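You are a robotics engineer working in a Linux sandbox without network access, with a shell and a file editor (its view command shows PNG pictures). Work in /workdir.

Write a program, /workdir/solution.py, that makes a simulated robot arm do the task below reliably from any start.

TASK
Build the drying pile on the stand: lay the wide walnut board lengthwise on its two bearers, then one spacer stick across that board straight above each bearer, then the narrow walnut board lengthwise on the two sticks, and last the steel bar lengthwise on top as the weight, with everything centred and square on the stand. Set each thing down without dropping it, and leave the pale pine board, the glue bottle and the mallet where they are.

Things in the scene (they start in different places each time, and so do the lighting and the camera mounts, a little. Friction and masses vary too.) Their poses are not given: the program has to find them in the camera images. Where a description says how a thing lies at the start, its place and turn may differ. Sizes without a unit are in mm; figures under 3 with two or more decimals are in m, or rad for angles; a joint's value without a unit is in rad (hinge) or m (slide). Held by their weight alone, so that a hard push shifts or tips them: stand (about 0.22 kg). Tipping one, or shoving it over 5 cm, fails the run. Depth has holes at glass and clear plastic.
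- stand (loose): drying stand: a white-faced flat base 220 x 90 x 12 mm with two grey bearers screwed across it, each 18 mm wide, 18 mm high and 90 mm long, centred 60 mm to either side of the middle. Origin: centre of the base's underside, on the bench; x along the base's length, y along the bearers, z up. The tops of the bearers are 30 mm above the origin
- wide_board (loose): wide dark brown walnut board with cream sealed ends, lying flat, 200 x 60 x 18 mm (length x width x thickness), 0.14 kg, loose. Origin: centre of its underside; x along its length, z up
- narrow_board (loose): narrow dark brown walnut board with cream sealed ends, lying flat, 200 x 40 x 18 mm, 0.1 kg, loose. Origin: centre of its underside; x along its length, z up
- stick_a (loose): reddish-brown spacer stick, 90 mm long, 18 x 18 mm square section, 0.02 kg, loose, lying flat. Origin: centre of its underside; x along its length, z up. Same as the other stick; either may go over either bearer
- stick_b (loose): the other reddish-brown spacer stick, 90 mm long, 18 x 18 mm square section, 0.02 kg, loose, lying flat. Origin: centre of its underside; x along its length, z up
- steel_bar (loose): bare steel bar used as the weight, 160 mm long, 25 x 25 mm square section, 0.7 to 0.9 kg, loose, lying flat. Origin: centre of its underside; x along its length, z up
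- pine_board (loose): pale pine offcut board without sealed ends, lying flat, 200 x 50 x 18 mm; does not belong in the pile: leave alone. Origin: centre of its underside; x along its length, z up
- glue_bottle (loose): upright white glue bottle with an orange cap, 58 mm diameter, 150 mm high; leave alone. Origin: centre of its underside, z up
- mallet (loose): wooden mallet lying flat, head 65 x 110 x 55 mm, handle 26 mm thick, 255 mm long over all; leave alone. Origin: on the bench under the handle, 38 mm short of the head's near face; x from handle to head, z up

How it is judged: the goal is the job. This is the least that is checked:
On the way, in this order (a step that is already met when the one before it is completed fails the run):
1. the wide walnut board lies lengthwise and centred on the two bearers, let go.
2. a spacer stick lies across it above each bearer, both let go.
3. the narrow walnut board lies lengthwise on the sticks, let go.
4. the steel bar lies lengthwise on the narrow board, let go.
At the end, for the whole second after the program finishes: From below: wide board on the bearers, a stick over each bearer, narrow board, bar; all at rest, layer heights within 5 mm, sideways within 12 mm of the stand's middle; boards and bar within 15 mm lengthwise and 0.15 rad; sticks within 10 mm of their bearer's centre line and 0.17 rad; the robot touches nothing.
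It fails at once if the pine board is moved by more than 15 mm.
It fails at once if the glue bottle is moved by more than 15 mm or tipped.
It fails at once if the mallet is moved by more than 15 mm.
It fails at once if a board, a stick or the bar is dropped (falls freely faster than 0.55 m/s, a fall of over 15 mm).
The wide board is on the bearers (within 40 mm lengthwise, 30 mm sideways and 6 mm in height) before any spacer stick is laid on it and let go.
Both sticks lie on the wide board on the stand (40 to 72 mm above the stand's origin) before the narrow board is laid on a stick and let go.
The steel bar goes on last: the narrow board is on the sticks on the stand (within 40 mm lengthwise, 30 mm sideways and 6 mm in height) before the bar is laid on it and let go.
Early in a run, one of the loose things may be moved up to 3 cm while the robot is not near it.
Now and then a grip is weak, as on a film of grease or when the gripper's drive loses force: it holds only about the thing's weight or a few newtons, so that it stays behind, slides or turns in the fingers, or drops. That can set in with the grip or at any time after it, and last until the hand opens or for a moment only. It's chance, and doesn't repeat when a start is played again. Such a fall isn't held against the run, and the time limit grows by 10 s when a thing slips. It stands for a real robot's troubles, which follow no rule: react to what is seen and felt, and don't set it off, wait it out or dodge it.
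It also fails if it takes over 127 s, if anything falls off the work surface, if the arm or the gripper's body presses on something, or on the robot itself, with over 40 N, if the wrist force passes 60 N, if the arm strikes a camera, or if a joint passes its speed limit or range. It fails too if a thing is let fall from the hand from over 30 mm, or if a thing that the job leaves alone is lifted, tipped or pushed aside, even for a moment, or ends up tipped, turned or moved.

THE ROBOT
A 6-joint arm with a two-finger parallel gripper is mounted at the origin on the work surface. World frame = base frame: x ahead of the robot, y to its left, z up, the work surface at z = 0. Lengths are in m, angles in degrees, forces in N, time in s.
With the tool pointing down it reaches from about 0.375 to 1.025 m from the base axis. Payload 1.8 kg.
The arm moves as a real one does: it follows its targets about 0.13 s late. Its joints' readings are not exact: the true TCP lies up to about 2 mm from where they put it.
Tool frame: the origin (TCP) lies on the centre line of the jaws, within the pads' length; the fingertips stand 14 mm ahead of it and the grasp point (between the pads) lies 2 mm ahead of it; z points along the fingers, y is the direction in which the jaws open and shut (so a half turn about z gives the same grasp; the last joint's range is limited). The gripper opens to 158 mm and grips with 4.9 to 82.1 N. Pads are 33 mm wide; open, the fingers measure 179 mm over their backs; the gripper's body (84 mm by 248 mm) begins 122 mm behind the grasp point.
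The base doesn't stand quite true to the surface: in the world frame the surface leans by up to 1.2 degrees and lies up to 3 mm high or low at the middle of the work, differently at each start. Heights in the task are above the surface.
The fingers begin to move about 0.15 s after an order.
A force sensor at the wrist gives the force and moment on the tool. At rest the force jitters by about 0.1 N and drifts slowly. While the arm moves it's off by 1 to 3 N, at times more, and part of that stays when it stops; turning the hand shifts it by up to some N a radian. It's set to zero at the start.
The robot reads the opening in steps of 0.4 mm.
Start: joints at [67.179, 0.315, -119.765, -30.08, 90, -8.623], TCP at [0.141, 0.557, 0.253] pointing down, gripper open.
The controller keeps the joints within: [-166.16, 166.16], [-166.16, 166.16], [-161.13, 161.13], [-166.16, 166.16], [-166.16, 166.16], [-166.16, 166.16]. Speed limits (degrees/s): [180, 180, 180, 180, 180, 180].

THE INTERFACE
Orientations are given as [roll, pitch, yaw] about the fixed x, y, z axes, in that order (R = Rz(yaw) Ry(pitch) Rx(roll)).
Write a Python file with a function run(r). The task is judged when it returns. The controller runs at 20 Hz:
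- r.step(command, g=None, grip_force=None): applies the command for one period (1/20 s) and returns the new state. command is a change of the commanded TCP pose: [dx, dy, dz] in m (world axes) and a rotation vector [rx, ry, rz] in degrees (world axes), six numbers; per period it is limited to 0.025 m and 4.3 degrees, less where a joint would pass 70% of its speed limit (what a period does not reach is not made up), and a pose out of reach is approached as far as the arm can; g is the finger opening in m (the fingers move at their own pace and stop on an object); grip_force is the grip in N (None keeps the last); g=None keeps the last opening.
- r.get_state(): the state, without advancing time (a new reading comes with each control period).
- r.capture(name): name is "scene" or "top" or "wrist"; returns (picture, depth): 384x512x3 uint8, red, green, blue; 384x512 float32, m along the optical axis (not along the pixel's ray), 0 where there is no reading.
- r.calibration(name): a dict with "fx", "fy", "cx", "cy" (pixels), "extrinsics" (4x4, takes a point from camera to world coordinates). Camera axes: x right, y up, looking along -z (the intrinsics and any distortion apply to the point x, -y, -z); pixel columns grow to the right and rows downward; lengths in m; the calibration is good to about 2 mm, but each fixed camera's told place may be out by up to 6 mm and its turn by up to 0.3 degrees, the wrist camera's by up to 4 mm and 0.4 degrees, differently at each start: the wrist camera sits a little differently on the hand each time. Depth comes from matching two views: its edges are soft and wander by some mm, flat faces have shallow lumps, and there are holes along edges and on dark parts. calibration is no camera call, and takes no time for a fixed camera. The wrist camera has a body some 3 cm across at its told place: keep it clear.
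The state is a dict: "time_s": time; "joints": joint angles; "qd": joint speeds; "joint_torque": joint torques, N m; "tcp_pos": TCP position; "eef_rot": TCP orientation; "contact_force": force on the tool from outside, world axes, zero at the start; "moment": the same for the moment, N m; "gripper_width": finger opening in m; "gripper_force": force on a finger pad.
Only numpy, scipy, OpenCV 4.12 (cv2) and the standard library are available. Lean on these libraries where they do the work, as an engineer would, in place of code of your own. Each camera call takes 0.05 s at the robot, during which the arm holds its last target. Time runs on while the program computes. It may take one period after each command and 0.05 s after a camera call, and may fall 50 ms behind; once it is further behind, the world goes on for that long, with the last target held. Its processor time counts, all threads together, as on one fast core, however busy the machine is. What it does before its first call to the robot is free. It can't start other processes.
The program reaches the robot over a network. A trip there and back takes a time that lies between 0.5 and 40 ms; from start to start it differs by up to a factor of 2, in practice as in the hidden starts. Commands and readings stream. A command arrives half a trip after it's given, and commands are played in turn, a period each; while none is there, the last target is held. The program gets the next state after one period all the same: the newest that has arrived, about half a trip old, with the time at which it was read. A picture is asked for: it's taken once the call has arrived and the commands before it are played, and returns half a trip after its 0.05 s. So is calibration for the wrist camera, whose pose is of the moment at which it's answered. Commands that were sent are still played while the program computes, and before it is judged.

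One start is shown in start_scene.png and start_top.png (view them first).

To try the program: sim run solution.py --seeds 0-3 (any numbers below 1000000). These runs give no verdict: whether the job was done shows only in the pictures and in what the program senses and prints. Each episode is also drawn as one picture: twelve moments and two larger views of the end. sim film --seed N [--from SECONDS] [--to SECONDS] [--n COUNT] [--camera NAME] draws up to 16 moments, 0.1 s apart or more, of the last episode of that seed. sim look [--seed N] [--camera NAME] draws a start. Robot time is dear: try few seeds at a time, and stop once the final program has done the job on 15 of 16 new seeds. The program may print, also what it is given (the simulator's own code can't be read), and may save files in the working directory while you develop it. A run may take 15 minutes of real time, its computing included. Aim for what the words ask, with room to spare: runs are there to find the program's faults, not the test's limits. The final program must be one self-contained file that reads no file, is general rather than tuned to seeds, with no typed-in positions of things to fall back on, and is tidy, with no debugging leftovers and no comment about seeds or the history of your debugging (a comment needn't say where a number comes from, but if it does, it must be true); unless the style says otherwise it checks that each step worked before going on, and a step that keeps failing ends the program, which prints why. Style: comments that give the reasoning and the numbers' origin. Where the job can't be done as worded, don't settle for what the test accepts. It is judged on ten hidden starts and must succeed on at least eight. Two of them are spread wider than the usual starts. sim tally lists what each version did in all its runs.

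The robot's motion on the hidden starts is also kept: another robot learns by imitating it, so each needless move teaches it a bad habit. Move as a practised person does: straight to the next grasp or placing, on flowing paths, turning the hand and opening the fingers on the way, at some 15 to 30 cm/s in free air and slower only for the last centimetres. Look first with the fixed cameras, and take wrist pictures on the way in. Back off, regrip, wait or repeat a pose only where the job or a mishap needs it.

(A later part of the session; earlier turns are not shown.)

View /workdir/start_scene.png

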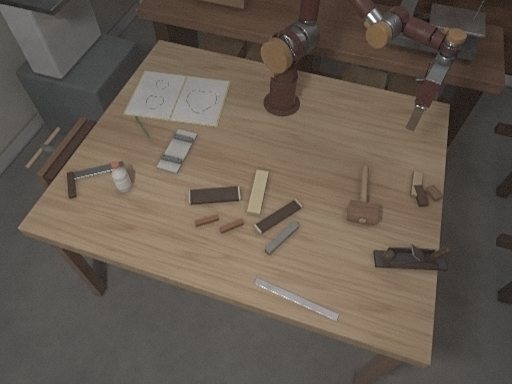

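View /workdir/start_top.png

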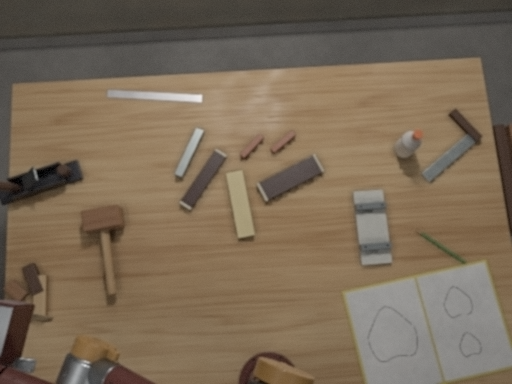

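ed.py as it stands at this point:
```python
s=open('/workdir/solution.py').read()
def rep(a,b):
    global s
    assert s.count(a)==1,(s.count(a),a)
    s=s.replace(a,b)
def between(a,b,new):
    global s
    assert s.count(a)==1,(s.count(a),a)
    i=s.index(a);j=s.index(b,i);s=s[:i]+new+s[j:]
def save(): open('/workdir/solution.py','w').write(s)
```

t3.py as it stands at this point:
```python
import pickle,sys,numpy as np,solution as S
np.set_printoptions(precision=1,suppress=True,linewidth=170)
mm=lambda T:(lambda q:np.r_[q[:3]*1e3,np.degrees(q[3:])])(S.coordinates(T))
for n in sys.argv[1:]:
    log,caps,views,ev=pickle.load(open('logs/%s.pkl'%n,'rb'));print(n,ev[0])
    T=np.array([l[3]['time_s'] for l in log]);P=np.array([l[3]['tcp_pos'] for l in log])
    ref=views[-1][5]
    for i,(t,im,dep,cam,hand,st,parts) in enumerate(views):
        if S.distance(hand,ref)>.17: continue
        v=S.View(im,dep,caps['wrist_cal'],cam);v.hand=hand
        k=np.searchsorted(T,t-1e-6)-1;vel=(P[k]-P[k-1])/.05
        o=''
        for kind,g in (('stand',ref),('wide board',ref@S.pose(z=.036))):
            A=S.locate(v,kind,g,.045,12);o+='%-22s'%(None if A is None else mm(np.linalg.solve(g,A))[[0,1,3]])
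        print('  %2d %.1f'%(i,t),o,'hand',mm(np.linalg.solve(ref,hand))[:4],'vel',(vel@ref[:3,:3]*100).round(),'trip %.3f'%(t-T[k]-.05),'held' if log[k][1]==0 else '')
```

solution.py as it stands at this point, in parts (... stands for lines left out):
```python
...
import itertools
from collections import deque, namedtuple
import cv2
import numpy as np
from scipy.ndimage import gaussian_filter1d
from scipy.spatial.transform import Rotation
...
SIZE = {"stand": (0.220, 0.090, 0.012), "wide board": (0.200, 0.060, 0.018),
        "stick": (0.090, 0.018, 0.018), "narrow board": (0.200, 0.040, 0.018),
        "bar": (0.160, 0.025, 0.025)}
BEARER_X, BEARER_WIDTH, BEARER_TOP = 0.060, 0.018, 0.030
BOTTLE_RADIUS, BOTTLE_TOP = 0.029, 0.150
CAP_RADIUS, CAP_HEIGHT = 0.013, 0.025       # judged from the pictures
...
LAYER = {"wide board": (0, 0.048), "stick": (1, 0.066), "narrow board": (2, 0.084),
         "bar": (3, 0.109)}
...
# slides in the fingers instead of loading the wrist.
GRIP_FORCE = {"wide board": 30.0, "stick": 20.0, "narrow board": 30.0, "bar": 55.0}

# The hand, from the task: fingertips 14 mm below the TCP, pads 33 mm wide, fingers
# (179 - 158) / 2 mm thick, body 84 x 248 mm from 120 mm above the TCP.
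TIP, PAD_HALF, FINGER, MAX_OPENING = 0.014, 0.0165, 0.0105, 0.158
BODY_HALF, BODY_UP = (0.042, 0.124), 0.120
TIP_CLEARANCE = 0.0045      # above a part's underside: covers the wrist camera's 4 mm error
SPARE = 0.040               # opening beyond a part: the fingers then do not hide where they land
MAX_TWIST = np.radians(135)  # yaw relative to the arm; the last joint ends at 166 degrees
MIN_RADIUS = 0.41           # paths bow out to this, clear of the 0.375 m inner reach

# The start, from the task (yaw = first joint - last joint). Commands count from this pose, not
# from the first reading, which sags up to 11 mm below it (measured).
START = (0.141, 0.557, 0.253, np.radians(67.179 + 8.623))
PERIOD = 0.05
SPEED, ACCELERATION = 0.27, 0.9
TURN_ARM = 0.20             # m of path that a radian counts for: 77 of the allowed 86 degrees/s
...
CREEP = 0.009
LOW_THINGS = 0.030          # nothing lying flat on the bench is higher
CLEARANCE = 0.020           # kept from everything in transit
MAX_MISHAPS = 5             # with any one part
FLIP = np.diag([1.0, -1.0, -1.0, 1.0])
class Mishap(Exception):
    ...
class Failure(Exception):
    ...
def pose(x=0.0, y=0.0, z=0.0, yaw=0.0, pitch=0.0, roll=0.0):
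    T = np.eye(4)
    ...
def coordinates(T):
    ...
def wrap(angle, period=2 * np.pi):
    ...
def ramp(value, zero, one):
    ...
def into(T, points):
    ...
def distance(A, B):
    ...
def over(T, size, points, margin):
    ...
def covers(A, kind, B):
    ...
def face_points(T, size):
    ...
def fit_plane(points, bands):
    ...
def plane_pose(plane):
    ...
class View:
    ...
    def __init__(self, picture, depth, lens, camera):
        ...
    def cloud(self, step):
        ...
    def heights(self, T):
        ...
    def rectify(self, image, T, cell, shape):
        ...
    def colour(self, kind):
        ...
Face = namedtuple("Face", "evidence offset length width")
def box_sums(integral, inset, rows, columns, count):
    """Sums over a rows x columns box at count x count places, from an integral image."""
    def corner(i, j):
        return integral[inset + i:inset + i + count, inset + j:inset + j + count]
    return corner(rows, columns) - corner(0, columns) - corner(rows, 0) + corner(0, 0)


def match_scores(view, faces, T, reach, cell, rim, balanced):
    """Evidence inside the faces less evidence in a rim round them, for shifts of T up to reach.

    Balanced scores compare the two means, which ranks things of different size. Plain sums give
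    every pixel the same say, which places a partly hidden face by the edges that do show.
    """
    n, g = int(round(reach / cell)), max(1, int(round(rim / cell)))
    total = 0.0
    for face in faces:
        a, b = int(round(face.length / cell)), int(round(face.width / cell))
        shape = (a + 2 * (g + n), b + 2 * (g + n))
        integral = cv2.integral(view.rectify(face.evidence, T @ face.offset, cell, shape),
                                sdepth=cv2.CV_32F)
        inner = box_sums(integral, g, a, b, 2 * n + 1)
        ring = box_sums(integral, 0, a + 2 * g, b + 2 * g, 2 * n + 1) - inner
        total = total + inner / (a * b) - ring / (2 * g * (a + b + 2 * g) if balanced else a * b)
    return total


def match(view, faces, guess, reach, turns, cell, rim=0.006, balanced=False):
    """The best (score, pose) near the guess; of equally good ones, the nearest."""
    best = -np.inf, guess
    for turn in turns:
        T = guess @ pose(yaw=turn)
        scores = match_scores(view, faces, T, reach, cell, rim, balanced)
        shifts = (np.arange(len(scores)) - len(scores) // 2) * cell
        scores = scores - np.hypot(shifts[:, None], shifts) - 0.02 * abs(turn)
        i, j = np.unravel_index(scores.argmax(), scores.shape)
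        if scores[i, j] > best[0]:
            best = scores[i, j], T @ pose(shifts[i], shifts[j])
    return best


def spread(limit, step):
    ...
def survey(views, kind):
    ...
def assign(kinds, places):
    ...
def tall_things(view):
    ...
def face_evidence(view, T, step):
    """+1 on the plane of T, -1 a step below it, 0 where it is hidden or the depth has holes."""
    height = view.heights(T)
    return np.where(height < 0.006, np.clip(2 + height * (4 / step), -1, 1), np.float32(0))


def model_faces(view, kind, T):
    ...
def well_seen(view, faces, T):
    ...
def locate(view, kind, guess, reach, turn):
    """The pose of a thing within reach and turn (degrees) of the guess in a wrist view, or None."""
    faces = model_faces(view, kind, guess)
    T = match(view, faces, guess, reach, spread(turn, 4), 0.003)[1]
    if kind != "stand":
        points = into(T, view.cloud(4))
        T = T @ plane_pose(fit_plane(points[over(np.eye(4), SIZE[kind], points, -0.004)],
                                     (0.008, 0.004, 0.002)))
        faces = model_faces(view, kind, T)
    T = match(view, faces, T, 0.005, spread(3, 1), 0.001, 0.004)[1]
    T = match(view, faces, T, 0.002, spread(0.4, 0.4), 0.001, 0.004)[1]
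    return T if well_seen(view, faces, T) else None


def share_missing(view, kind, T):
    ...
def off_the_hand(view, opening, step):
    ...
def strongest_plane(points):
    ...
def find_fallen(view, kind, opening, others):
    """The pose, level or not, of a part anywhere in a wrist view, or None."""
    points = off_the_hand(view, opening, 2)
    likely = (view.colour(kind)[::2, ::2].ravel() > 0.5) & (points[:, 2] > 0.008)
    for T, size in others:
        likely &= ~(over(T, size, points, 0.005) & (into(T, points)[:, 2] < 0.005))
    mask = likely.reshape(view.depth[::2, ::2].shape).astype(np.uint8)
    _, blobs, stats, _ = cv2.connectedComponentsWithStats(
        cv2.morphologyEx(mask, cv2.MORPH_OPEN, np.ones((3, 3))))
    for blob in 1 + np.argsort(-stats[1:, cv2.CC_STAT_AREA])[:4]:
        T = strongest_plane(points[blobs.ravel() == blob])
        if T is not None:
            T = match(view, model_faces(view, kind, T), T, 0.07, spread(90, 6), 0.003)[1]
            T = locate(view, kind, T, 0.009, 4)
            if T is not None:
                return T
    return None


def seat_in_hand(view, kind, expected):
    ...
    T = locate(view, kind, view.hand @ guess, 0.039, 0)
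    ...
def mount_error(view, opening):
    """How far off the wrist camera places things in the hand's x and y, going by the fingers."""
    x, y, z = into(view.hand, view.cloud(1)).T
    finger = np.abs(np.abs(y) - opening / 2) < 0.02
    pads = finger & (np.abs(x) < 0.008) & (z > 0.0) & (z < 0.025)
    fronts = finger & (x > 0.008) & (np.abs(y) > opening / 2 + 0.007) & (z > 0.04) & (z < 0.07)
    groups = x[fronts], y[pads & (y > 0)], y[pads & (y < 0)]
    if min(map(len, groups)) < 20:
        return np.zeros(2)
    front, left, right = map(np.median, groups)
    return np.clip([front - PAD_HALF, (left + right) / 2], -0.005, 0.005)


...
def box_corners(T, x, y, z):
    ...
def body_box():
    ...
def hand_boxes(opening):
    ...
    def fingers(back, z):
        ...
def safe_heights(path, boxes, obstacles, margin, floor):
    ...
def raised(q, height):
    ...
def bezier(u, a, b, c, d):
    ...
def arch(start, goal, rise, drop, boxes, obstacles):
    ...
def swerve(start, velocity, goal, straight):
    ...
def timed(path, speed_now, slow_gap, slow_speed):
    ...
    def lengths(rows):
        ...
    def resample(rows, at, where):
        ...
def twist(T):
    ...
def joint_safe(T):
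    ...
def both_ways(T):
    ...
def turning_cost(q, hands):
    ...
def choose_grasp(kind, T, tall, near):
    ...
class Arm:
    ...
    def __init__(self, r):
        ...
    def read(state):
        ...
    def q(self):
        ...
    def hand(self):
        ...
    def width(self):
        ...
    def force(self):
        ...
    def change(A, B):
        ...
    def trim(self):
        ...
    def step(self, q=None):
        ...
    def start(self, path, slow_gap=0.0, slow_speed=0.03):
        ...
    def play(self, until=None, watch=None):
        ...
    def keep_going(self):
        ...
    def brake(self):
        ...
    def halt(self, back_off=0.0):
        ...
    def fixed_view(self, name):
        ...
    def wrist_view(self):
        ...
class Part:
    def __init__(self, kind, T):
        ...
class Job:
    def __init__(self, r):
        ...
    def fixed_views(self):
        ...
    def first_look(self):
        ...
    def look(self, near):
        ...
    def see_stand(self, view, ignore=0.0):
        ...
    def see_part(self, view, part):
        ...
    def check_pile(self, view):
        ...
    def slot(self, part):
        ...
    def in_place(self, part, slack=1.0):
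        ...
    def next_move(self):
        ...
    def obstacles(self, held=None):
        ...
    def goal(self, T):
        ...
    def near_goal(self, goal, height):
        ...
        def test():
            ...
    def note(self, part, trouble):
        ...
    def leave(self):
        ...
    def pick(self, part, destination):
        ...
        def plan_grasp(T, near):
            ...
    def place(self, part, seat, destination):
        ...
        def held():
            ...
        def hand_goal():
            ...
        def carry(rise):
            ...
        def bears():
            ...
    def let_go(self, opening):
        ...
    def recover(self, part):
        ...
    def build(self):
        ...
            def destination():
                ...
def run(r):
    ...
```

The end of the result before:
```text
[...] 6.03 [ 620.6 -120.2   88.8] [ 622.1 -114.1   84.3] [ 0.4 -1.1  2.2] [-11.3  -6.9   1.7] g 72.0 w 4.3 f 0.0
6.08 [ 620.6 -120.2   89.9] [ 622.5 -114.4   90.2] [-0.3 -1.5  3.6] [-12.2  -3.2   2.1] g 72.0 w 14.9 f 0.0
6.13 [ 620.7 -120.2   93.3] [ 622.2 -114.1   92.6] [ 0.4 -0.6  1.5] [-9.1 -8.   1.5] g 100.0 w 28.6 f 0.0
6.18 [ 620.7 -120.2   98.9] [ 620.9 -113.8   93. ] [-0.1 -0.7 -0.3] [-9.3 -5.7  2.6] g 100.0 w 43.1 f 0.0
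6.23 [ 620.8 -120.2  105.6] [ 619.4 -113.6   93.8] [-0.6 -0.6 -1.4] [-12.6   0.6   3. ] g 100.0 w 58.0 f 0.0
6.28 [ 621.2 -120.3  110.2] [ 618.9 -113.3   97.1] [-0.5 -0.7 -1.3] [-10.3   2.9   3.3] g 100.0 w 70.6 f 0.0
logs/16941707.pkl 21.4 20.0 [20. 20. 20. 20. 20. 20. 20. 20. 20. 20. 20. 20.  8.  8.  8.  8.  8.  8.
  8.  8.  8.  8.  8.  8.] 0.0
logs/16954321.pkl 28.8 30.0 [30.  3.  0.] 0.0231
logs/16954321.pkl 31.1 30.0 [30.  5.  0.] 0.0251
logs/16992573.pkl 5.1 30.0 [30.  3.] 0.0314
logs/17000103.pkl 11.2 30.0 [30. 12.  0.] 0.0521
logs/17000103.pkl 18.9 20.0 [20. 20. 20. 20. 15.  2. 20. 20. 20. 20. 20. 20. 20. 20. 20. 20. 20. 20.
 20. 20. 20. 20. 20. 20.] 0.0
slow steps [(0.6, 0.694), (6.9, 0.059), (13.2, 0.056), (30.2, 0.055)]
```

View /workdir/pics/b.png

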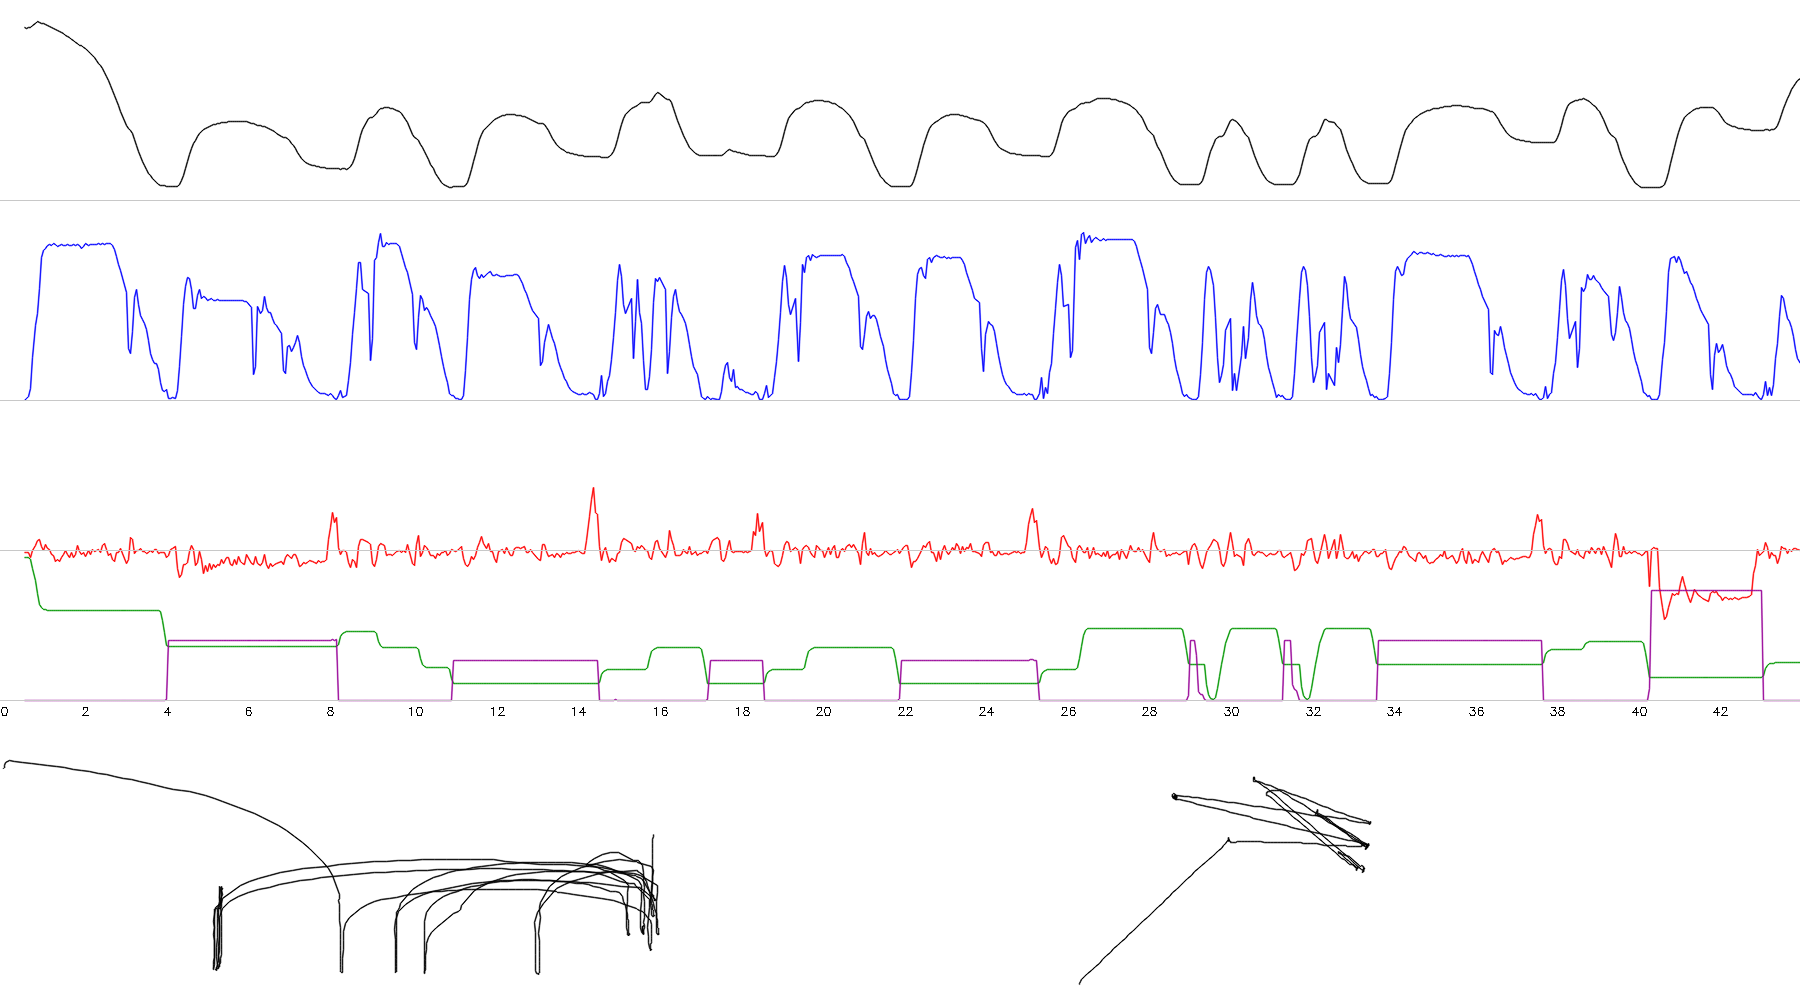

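```bash
cd /workdir; python3 - <<'E'
from ed import *
between('def match_scores','def match(','''def match_scores(view, faces, T, reach, cell, rim, balanced):
    """Evidence inside the faces less evidence in a rim round them, for shifts of T up to reach.

    Balanced scores compare the two means, which ranks things of different size. Otherwise every
    pixel has the same say, which places a partly hidden face by the edges that do show.
    """
    n, g = round(reach / cell), round(rim / cell)
    total = 0.0
    for face in faces:
        a, b = round(face.length / cell), round(face.width / cell)
        shape = (a + 2 * (g + n), b + 2 * (g + n))
        integral = cv2.integral(view.rectify(face.evidence, T @ face.offset, cell, shape),
                                sdepth=cv2.CV_32F)
        inner = box_sums(integral, g, a, b, 2 * n + 1)
        ring = box_sums(integral, 0, a + 2 * g, b + 2 * g, 2 * n + 1) - inner
        total = total + inner - ring * (a * b / (2 * g * (a + b + 2 * g)) if balanced else 1)
    return total * cell ** 2 / (faces[0].length * faces[0].width)


''')
rep('''def match(view, faces, guess, reach, turns, cell, rim=0.006, balanced=False):
    """The best (score, pose) near the guess; of equally good ones, the nearest."""''','''def match(view, faces, guess, reach, turns, cell, rim, balanced=False):
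    """The best (score, pose) near the guess; of about equally good ones, the nearest."""''')
rep('scores - np.hypot(shifts[:, None], shifts) - 0.02 * abs(turn)','scores - 0.2 * np.hypot(shifts[:, None], shifts) - 0.005 * abs(turn)')
rep('''    return np.where(height < 0.006, np.clip(2 + height * (4 / step), -1, 1), np.float32(0))
''','''    # The soft edge of something higher passes through the plane, so that is left out too.
    hidden = cv2.dilate((height > 0.006).astype(np.uint8), np.ones((5, 5), np.uint8))
    evidence = np.clip(2 + height * (4 / step), -1, 1)
    evidence[np.isnan(height) | (hidden > 0)] = 0
    return evidence
''')
rep('spread(turn, 4), 0.003)[1]','spread(turn, 4), 0.003, 0.006)[1]')
rep('spread(90, 6), 0.003)[1]','spread(90, 6), 0.003, 0.006)[1]')
rep('''    T = match(view, faces, T, 0.005, spread(3, 1), 0.001, 0.004)[1]
    T = match(view, faces, T, 0.002, spread(0.4, 0.4), 0.001, 0.004)[1]
''','''    # The rim picks out the right thing, but pulls sideways if half hidden: the fine fit has none.
    T = match(view, faces, T, 0.008, spread(4, 1), 0.001, 0.0)[1]
    T = match(view, faces, T, 0.002, spread(0.4, 0.4), 0.001, 0.0)[1]
''')
rep('[front - PAD_HALF,','[front - FINGER_FRONT,')
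rep('''TIP_CLEARANCE =''','''FINGER_FRONT = 0.014        # where the depth shows the fingers' faces towards the camera (measured)
TIP_CLEARANCE =''')
save()
E
python3 t3.py 16923761 16941707 16954321 17000103 16992573 16919209 | cut -c1-100 | grep -v 'None  *None'
```

```text
16923761 0.2 mount [-3.9 -3. ]
   1 6.5 [-4. -1. -0.]         None                   hand [ -67.  150.  100. -167.] vel [ -1. -25. 
   2 7.1 [-3.  -2.   0.4]      None                   hand [ -63.1   41.8   89.8 -178.1] vel [  0. -
   3 9.6 None                  [-6.  -3.   1.6]       hand [-85.6 -12.5 102.5 167.1] vel [-6. -4.  5
   4 10.6 None                  [-5.9 -2.4  1.6]       hand [-148.1  -58.6   92.6  103.9] vel [-5. -
   5 12.7 None                  [-3.  -1.   1.6]       hand [-94.  -30.5  94.9  92.1] vel [17. 10.  
   6 14.9 None                  [-4.   0.1  1.6]       hand [-66.9   0.8 116.4  93.5] vel [-4.  7. 1
   8 18.7 None                  [-4.1  0.7  1.6]       hand [ 32.4  19.1 107.1  95.6] vel [13. -9. -
   9 20.9 None                  [-4.   0.1  1.6]       hand [ 61.7 -13.3 116.7  96. ] vel [ 3. -8.  
  10 21.5 None                  [-4.  -0.   1.6]       hand [ 62.8 -33.7 132.3 104.3] vel [-4.  7.  
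  11 22.9 None                  [-3.   0.8  2. ]       hand [51.6 -2.1 55.1 90.2] vel [-0.  0.  0.] 
  12 24.9 None                  [-4.   0.1  1.6]       hand [ 64.  -12.5 117.1  96. ] vel [ 3. -8.  
  14 29.5 None                  [-3. -3.  2.]          hand [  19.7  -33.1  115.6 -175.8] vel [-6. 1
  15 31.7 None                  [-2.9 -6.5  1.4]       hand [  -1.8   -7.2  129.8 -178.4] vel [-3. -
16941707 0.2 mount [-3.1  1.3]
   1 5.8 [3.  1.  0.6]         None                   hand [-41.1 141.8  94.9  18.3] vel [  7. -23. 
   2 6.4 [ 4. -1.  0.]         None                   hand [-10.2  43.4  83.6   3.4] vel [  5. -16. 
   3 8.6 None                  [5.8 3.4 2.4]          hand [  3.    8.2 100.7   1.3] vel [-1.  1. 19
   5 12.5 [ 3. -2.  0.]         [4.  0.2 2.4]          hand [-50.6  25.7 102.6 -81.8] vel [ -5. -10.
   6 14.7 [ 4. -3.  0.]         [5.  0.4 2.4]          hand [-52.9  11.3 117.  -85.1] vel [ 3. 11.  
   7 15.3 [ 3. -3.  0.]         [4.  1.2 2. ]          hand [-42.3  38.  130.8 -77.2] vel [-1. -5.  
   8 16.6 [ 4.  -3.  -0.4]      [ 4.1 -0.7  2.4]       hand [-52.1   3.3  54.9 -89.8] vel [ 0.  0. -
   9 18.7 [ 4. -3.  0.]         [4.  0.3 2.4]          hand [-56.1  10.9 117.9 -83.7] vel [ 3. 10.  
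  11 23.6 None                  [5.6 5.4 2.6]          hand [ 61.7  29.3 103.3  84.1] vel [  0. -15.
  12 26.3 None                  [10.8  3.8  3.6]       hand [ 55.    5.  112.5  88. ] vel [-5.  4. 1
  13 27.1 None                  [11.8  2.8  3.4]       hand [-25.5  11.7 137.1  86.8] vel [-18.  -6.
  14 28.4 [ 4.  -0.   0.4]      [11.8  2.8  3.6]       hand [-48.8  -0.3  56.   92.1] vel [-0.  0. -
  15 30.3 None                  [10.8  2.8  3.4]       hand [-63.    7.5 118.3  86.1] vel [-3.  3. 1
  17 33.8 None                  [9.9 1.7 3. ]          hand [-33.3  22.8 116.2   5.6] vel [ 13. -11.
16954321 0.2 mount [-4.8 -2.3]
   1 6.1 [ 5.  -0.  -0.4]      None                   hand [  14.8 -122.1  100.4 -132.8] vel [-1. 16
   2 6.8 [3.  1.  0.4]         None                   hand [   6.4  -28.5   85.1 -168.3] vel [-2. 12
   3 9.0 None                  [ 4.  -2.   0.4]       hand [  4.5  -7.4  95.5 179.3] vel [-3.  0. 18
   5 13.1 None                  [6.  1.  0.4]          hand [ 46.6 -51.5 103.5  98.5] vel [ 8. 13. -
   6 15.4 None                  [ 5.  -1.   0.6]       hand [ 56.4 -27.8 114.4  92.1] vel [-5. -8. 1
   7 16.3 None                  [7.  2.  0.4]          hand [ 43.4 -29.1 141.9  94.4] vel [ 9. 18. -
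   8 17.5 [5.  3.  0.6]         [6.  3.  0.6]          hand [59.4 -2.  54.1 90.1] vel [ 0.  0. -0.] 
   9 19.5 None                  [ 5.  -0.   0.6]       hand [ 59.8 -11.9 114.2  92.8] vel [-5. -8. 1
  11 24.0 None                  [ 7.  -1.   0.4]       hand [-63.1 -41.2 105.4  97.1] vel [ 3. 17. -
  12 26.2 [ 4.  -1.   0.6]      [ 7.  -2.   0.4]       hand [-54.9  -8.1 110.2  91. ] vel [-1. -0. 1
  18 36.4 None                  [ 5. -0. -0.]          hand [ -4.5 -37.5 120.7 175.2] vel [ 0. 17. -
  20 39.4 [4. 1. 1.]            [ 5.  -2.   0.4]       hand [ -58.7 -127.4  101.5  143.3] vel [ -7. 
17000103 0.2 mount [-1.3 -2.8]
   1 7.0 [ 4. -5.  0.]         None                   hand [  32.7 -131.9   97.9  -14.7] vel [-8. 24
   2 7.6 [ 2. -3.  0.]         None                   hand [  3.2 -29.8  84.8  -2.1] vel [-5. 17. -3
   3 9.6 [ 3. -6.  0.]         [ 2.3  4.8 -4. ]       hand [ 2.6 -5.5 96.2 -3.6] vel [ 5. -4. 17.] t
   4 10.4 [ 2. -4.  0.]         [ 1.5  6.9 -3.6]       hand [ 18.6 -22.5 124.2  -3.8] vel [-7. 18.  
   5 11.9 None                  [-1.7  4.1 -4. ]       hand [-1.5  4.2 53.6 -3.4] vel [-1. -0. 14.] 
   6 12.7 [ 2. -4.  0.]         [-1.8  3.1 -3.6]       hand [  0.6  -6.  115.8  -0.1] vel [ 2.  1. 1
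   7 12.9 [ 2. -4.  0.]         [-2.7  4.2 -4. ]       hand [  0.9  -5.6 123.1  -1.1] vel [0. 0. 0.]
  11 16.7 None                  [ 4.  -3.  -0.4]       hand [  4.4 -10.5  95.2  -0.1] vel [ 5. -4. 1
  13 21.8 None                  [ 2.   0.  -0.4]       hand [-29.6 -33.8 107.4  82.1] vel [-10.  12.
  14 23.9 None                  [2. 0. 0.]             hand [-58.9 -10.4 113.3  90.2] vel [ 3. -2. 1
  16 29.2 None                  [ 2.   2.  -0.4]       hand [ 73.9 -40.1 102.2  87.9] vel [-11.  16.
  17 31.3 None                  [ 4.   1.  -0.4]       hand [ 56.1  -9.1 108.4  89.2] vel [ 0. -2. 1
  19 38.4 None                  [ 6. -2.  0.]          hand [ 10.1 -38.  115.8   0.7] vel [-7. 18. -
16992573 0.2 mount [-2.1 -2.8]
   4 9.2 [ 6.  -2.   0.6]      None                   hand [ 66.5 -45.5 102.2 -15. ] vel [-18.  12. 
   6 11.8 None                  [ 8.1 -1.4  3.6]       hand [10.1  0.6 97.7  4.3] vel [ 7.  2. 17.] 
   7 12.6 None                  [11.9  1.8  3. ]       hand [160.2  42.7  95.8  27.5] vel [ 15.   5.
   8 15.1 [5. 1. 0.]            [8.9 1.6 3.6]          hand [92.  18.2 99.7 76.5] vel [-11.  -4.  -1
   9 17.5 [5. 1. 0.]            [9.  0.6 3.4]          hand [ 71.7   6.9 116.1  84.6] vel [5. 6. 5.]
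  11 21.2 None                  [8.  0.6 3. ]          hand [-27.5  17.3 109.   83.8] vel [-14.  -6.
  12 23.5 [4. 0. 0.]            [8.  0.6 3. ]          hand [-49.8   7.3 116.3  87.6] vel [ 6.  7. 1
  13 24.3 [4. 0. 0.]            [7.  0.5 3. ]          hand [-35.6  22.6 138.8  85.9] vel [-11. -12.
  14 25.5 [4. 0. 0.]            [8.  0.6 3.4]          hand [-51.2   2.7  56.   91.1] vel [ 0. -0.  
  15 27.5 [3. 0. 0.]            [7.  0.5 3. ]          hand [-53.2  10.1 116.8  86.8] vel [ 6.  7. 1
  17 31.8 None                  [ 8.1 -0.4  3.6]       hand [ 18.5  36.1 122.1   3.3] vel [-10. -16.
16919209 0.2 mount [-1.3 -1.7]
   1 6.5 [-3.   2.   0.6]      None                   hand [ -16.7 -126.2  100.1  168.5] vel [ 5. 25
   3 9.2 None                  [-3.  -0.   0.6]       hand [ -1.4  -6.4 102.8 176.7] vel [-3. -5. 12
   5 13.0 [-3.  4.  1.]         [-3.  2.  1.]          hand [-71.3 -36.3 107.8  92. ] vel [ 5. 18. -
   6 15.3 [-4.  4.  1.]         [-3.   2.   1.4]       hand [-61.   -8.7 118.9  96.4] vel [ 1. -8.  
   8 20.3 None                  [-2.  -1.   1.4]       hand [ 42.6 -32.2 105.7 -93.8] vel [ 7. 16. -
   9 22.4 None                  [-2. -2.  1.]          hand [ 61.   -1.5 112.4 -90.2] vel [ 1. -2. 1
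  11 28.2 None                  [-3.  -0.   1.4]       hand [  14.6  -41.4  115.4 -175. ] vel [-7. 1
```

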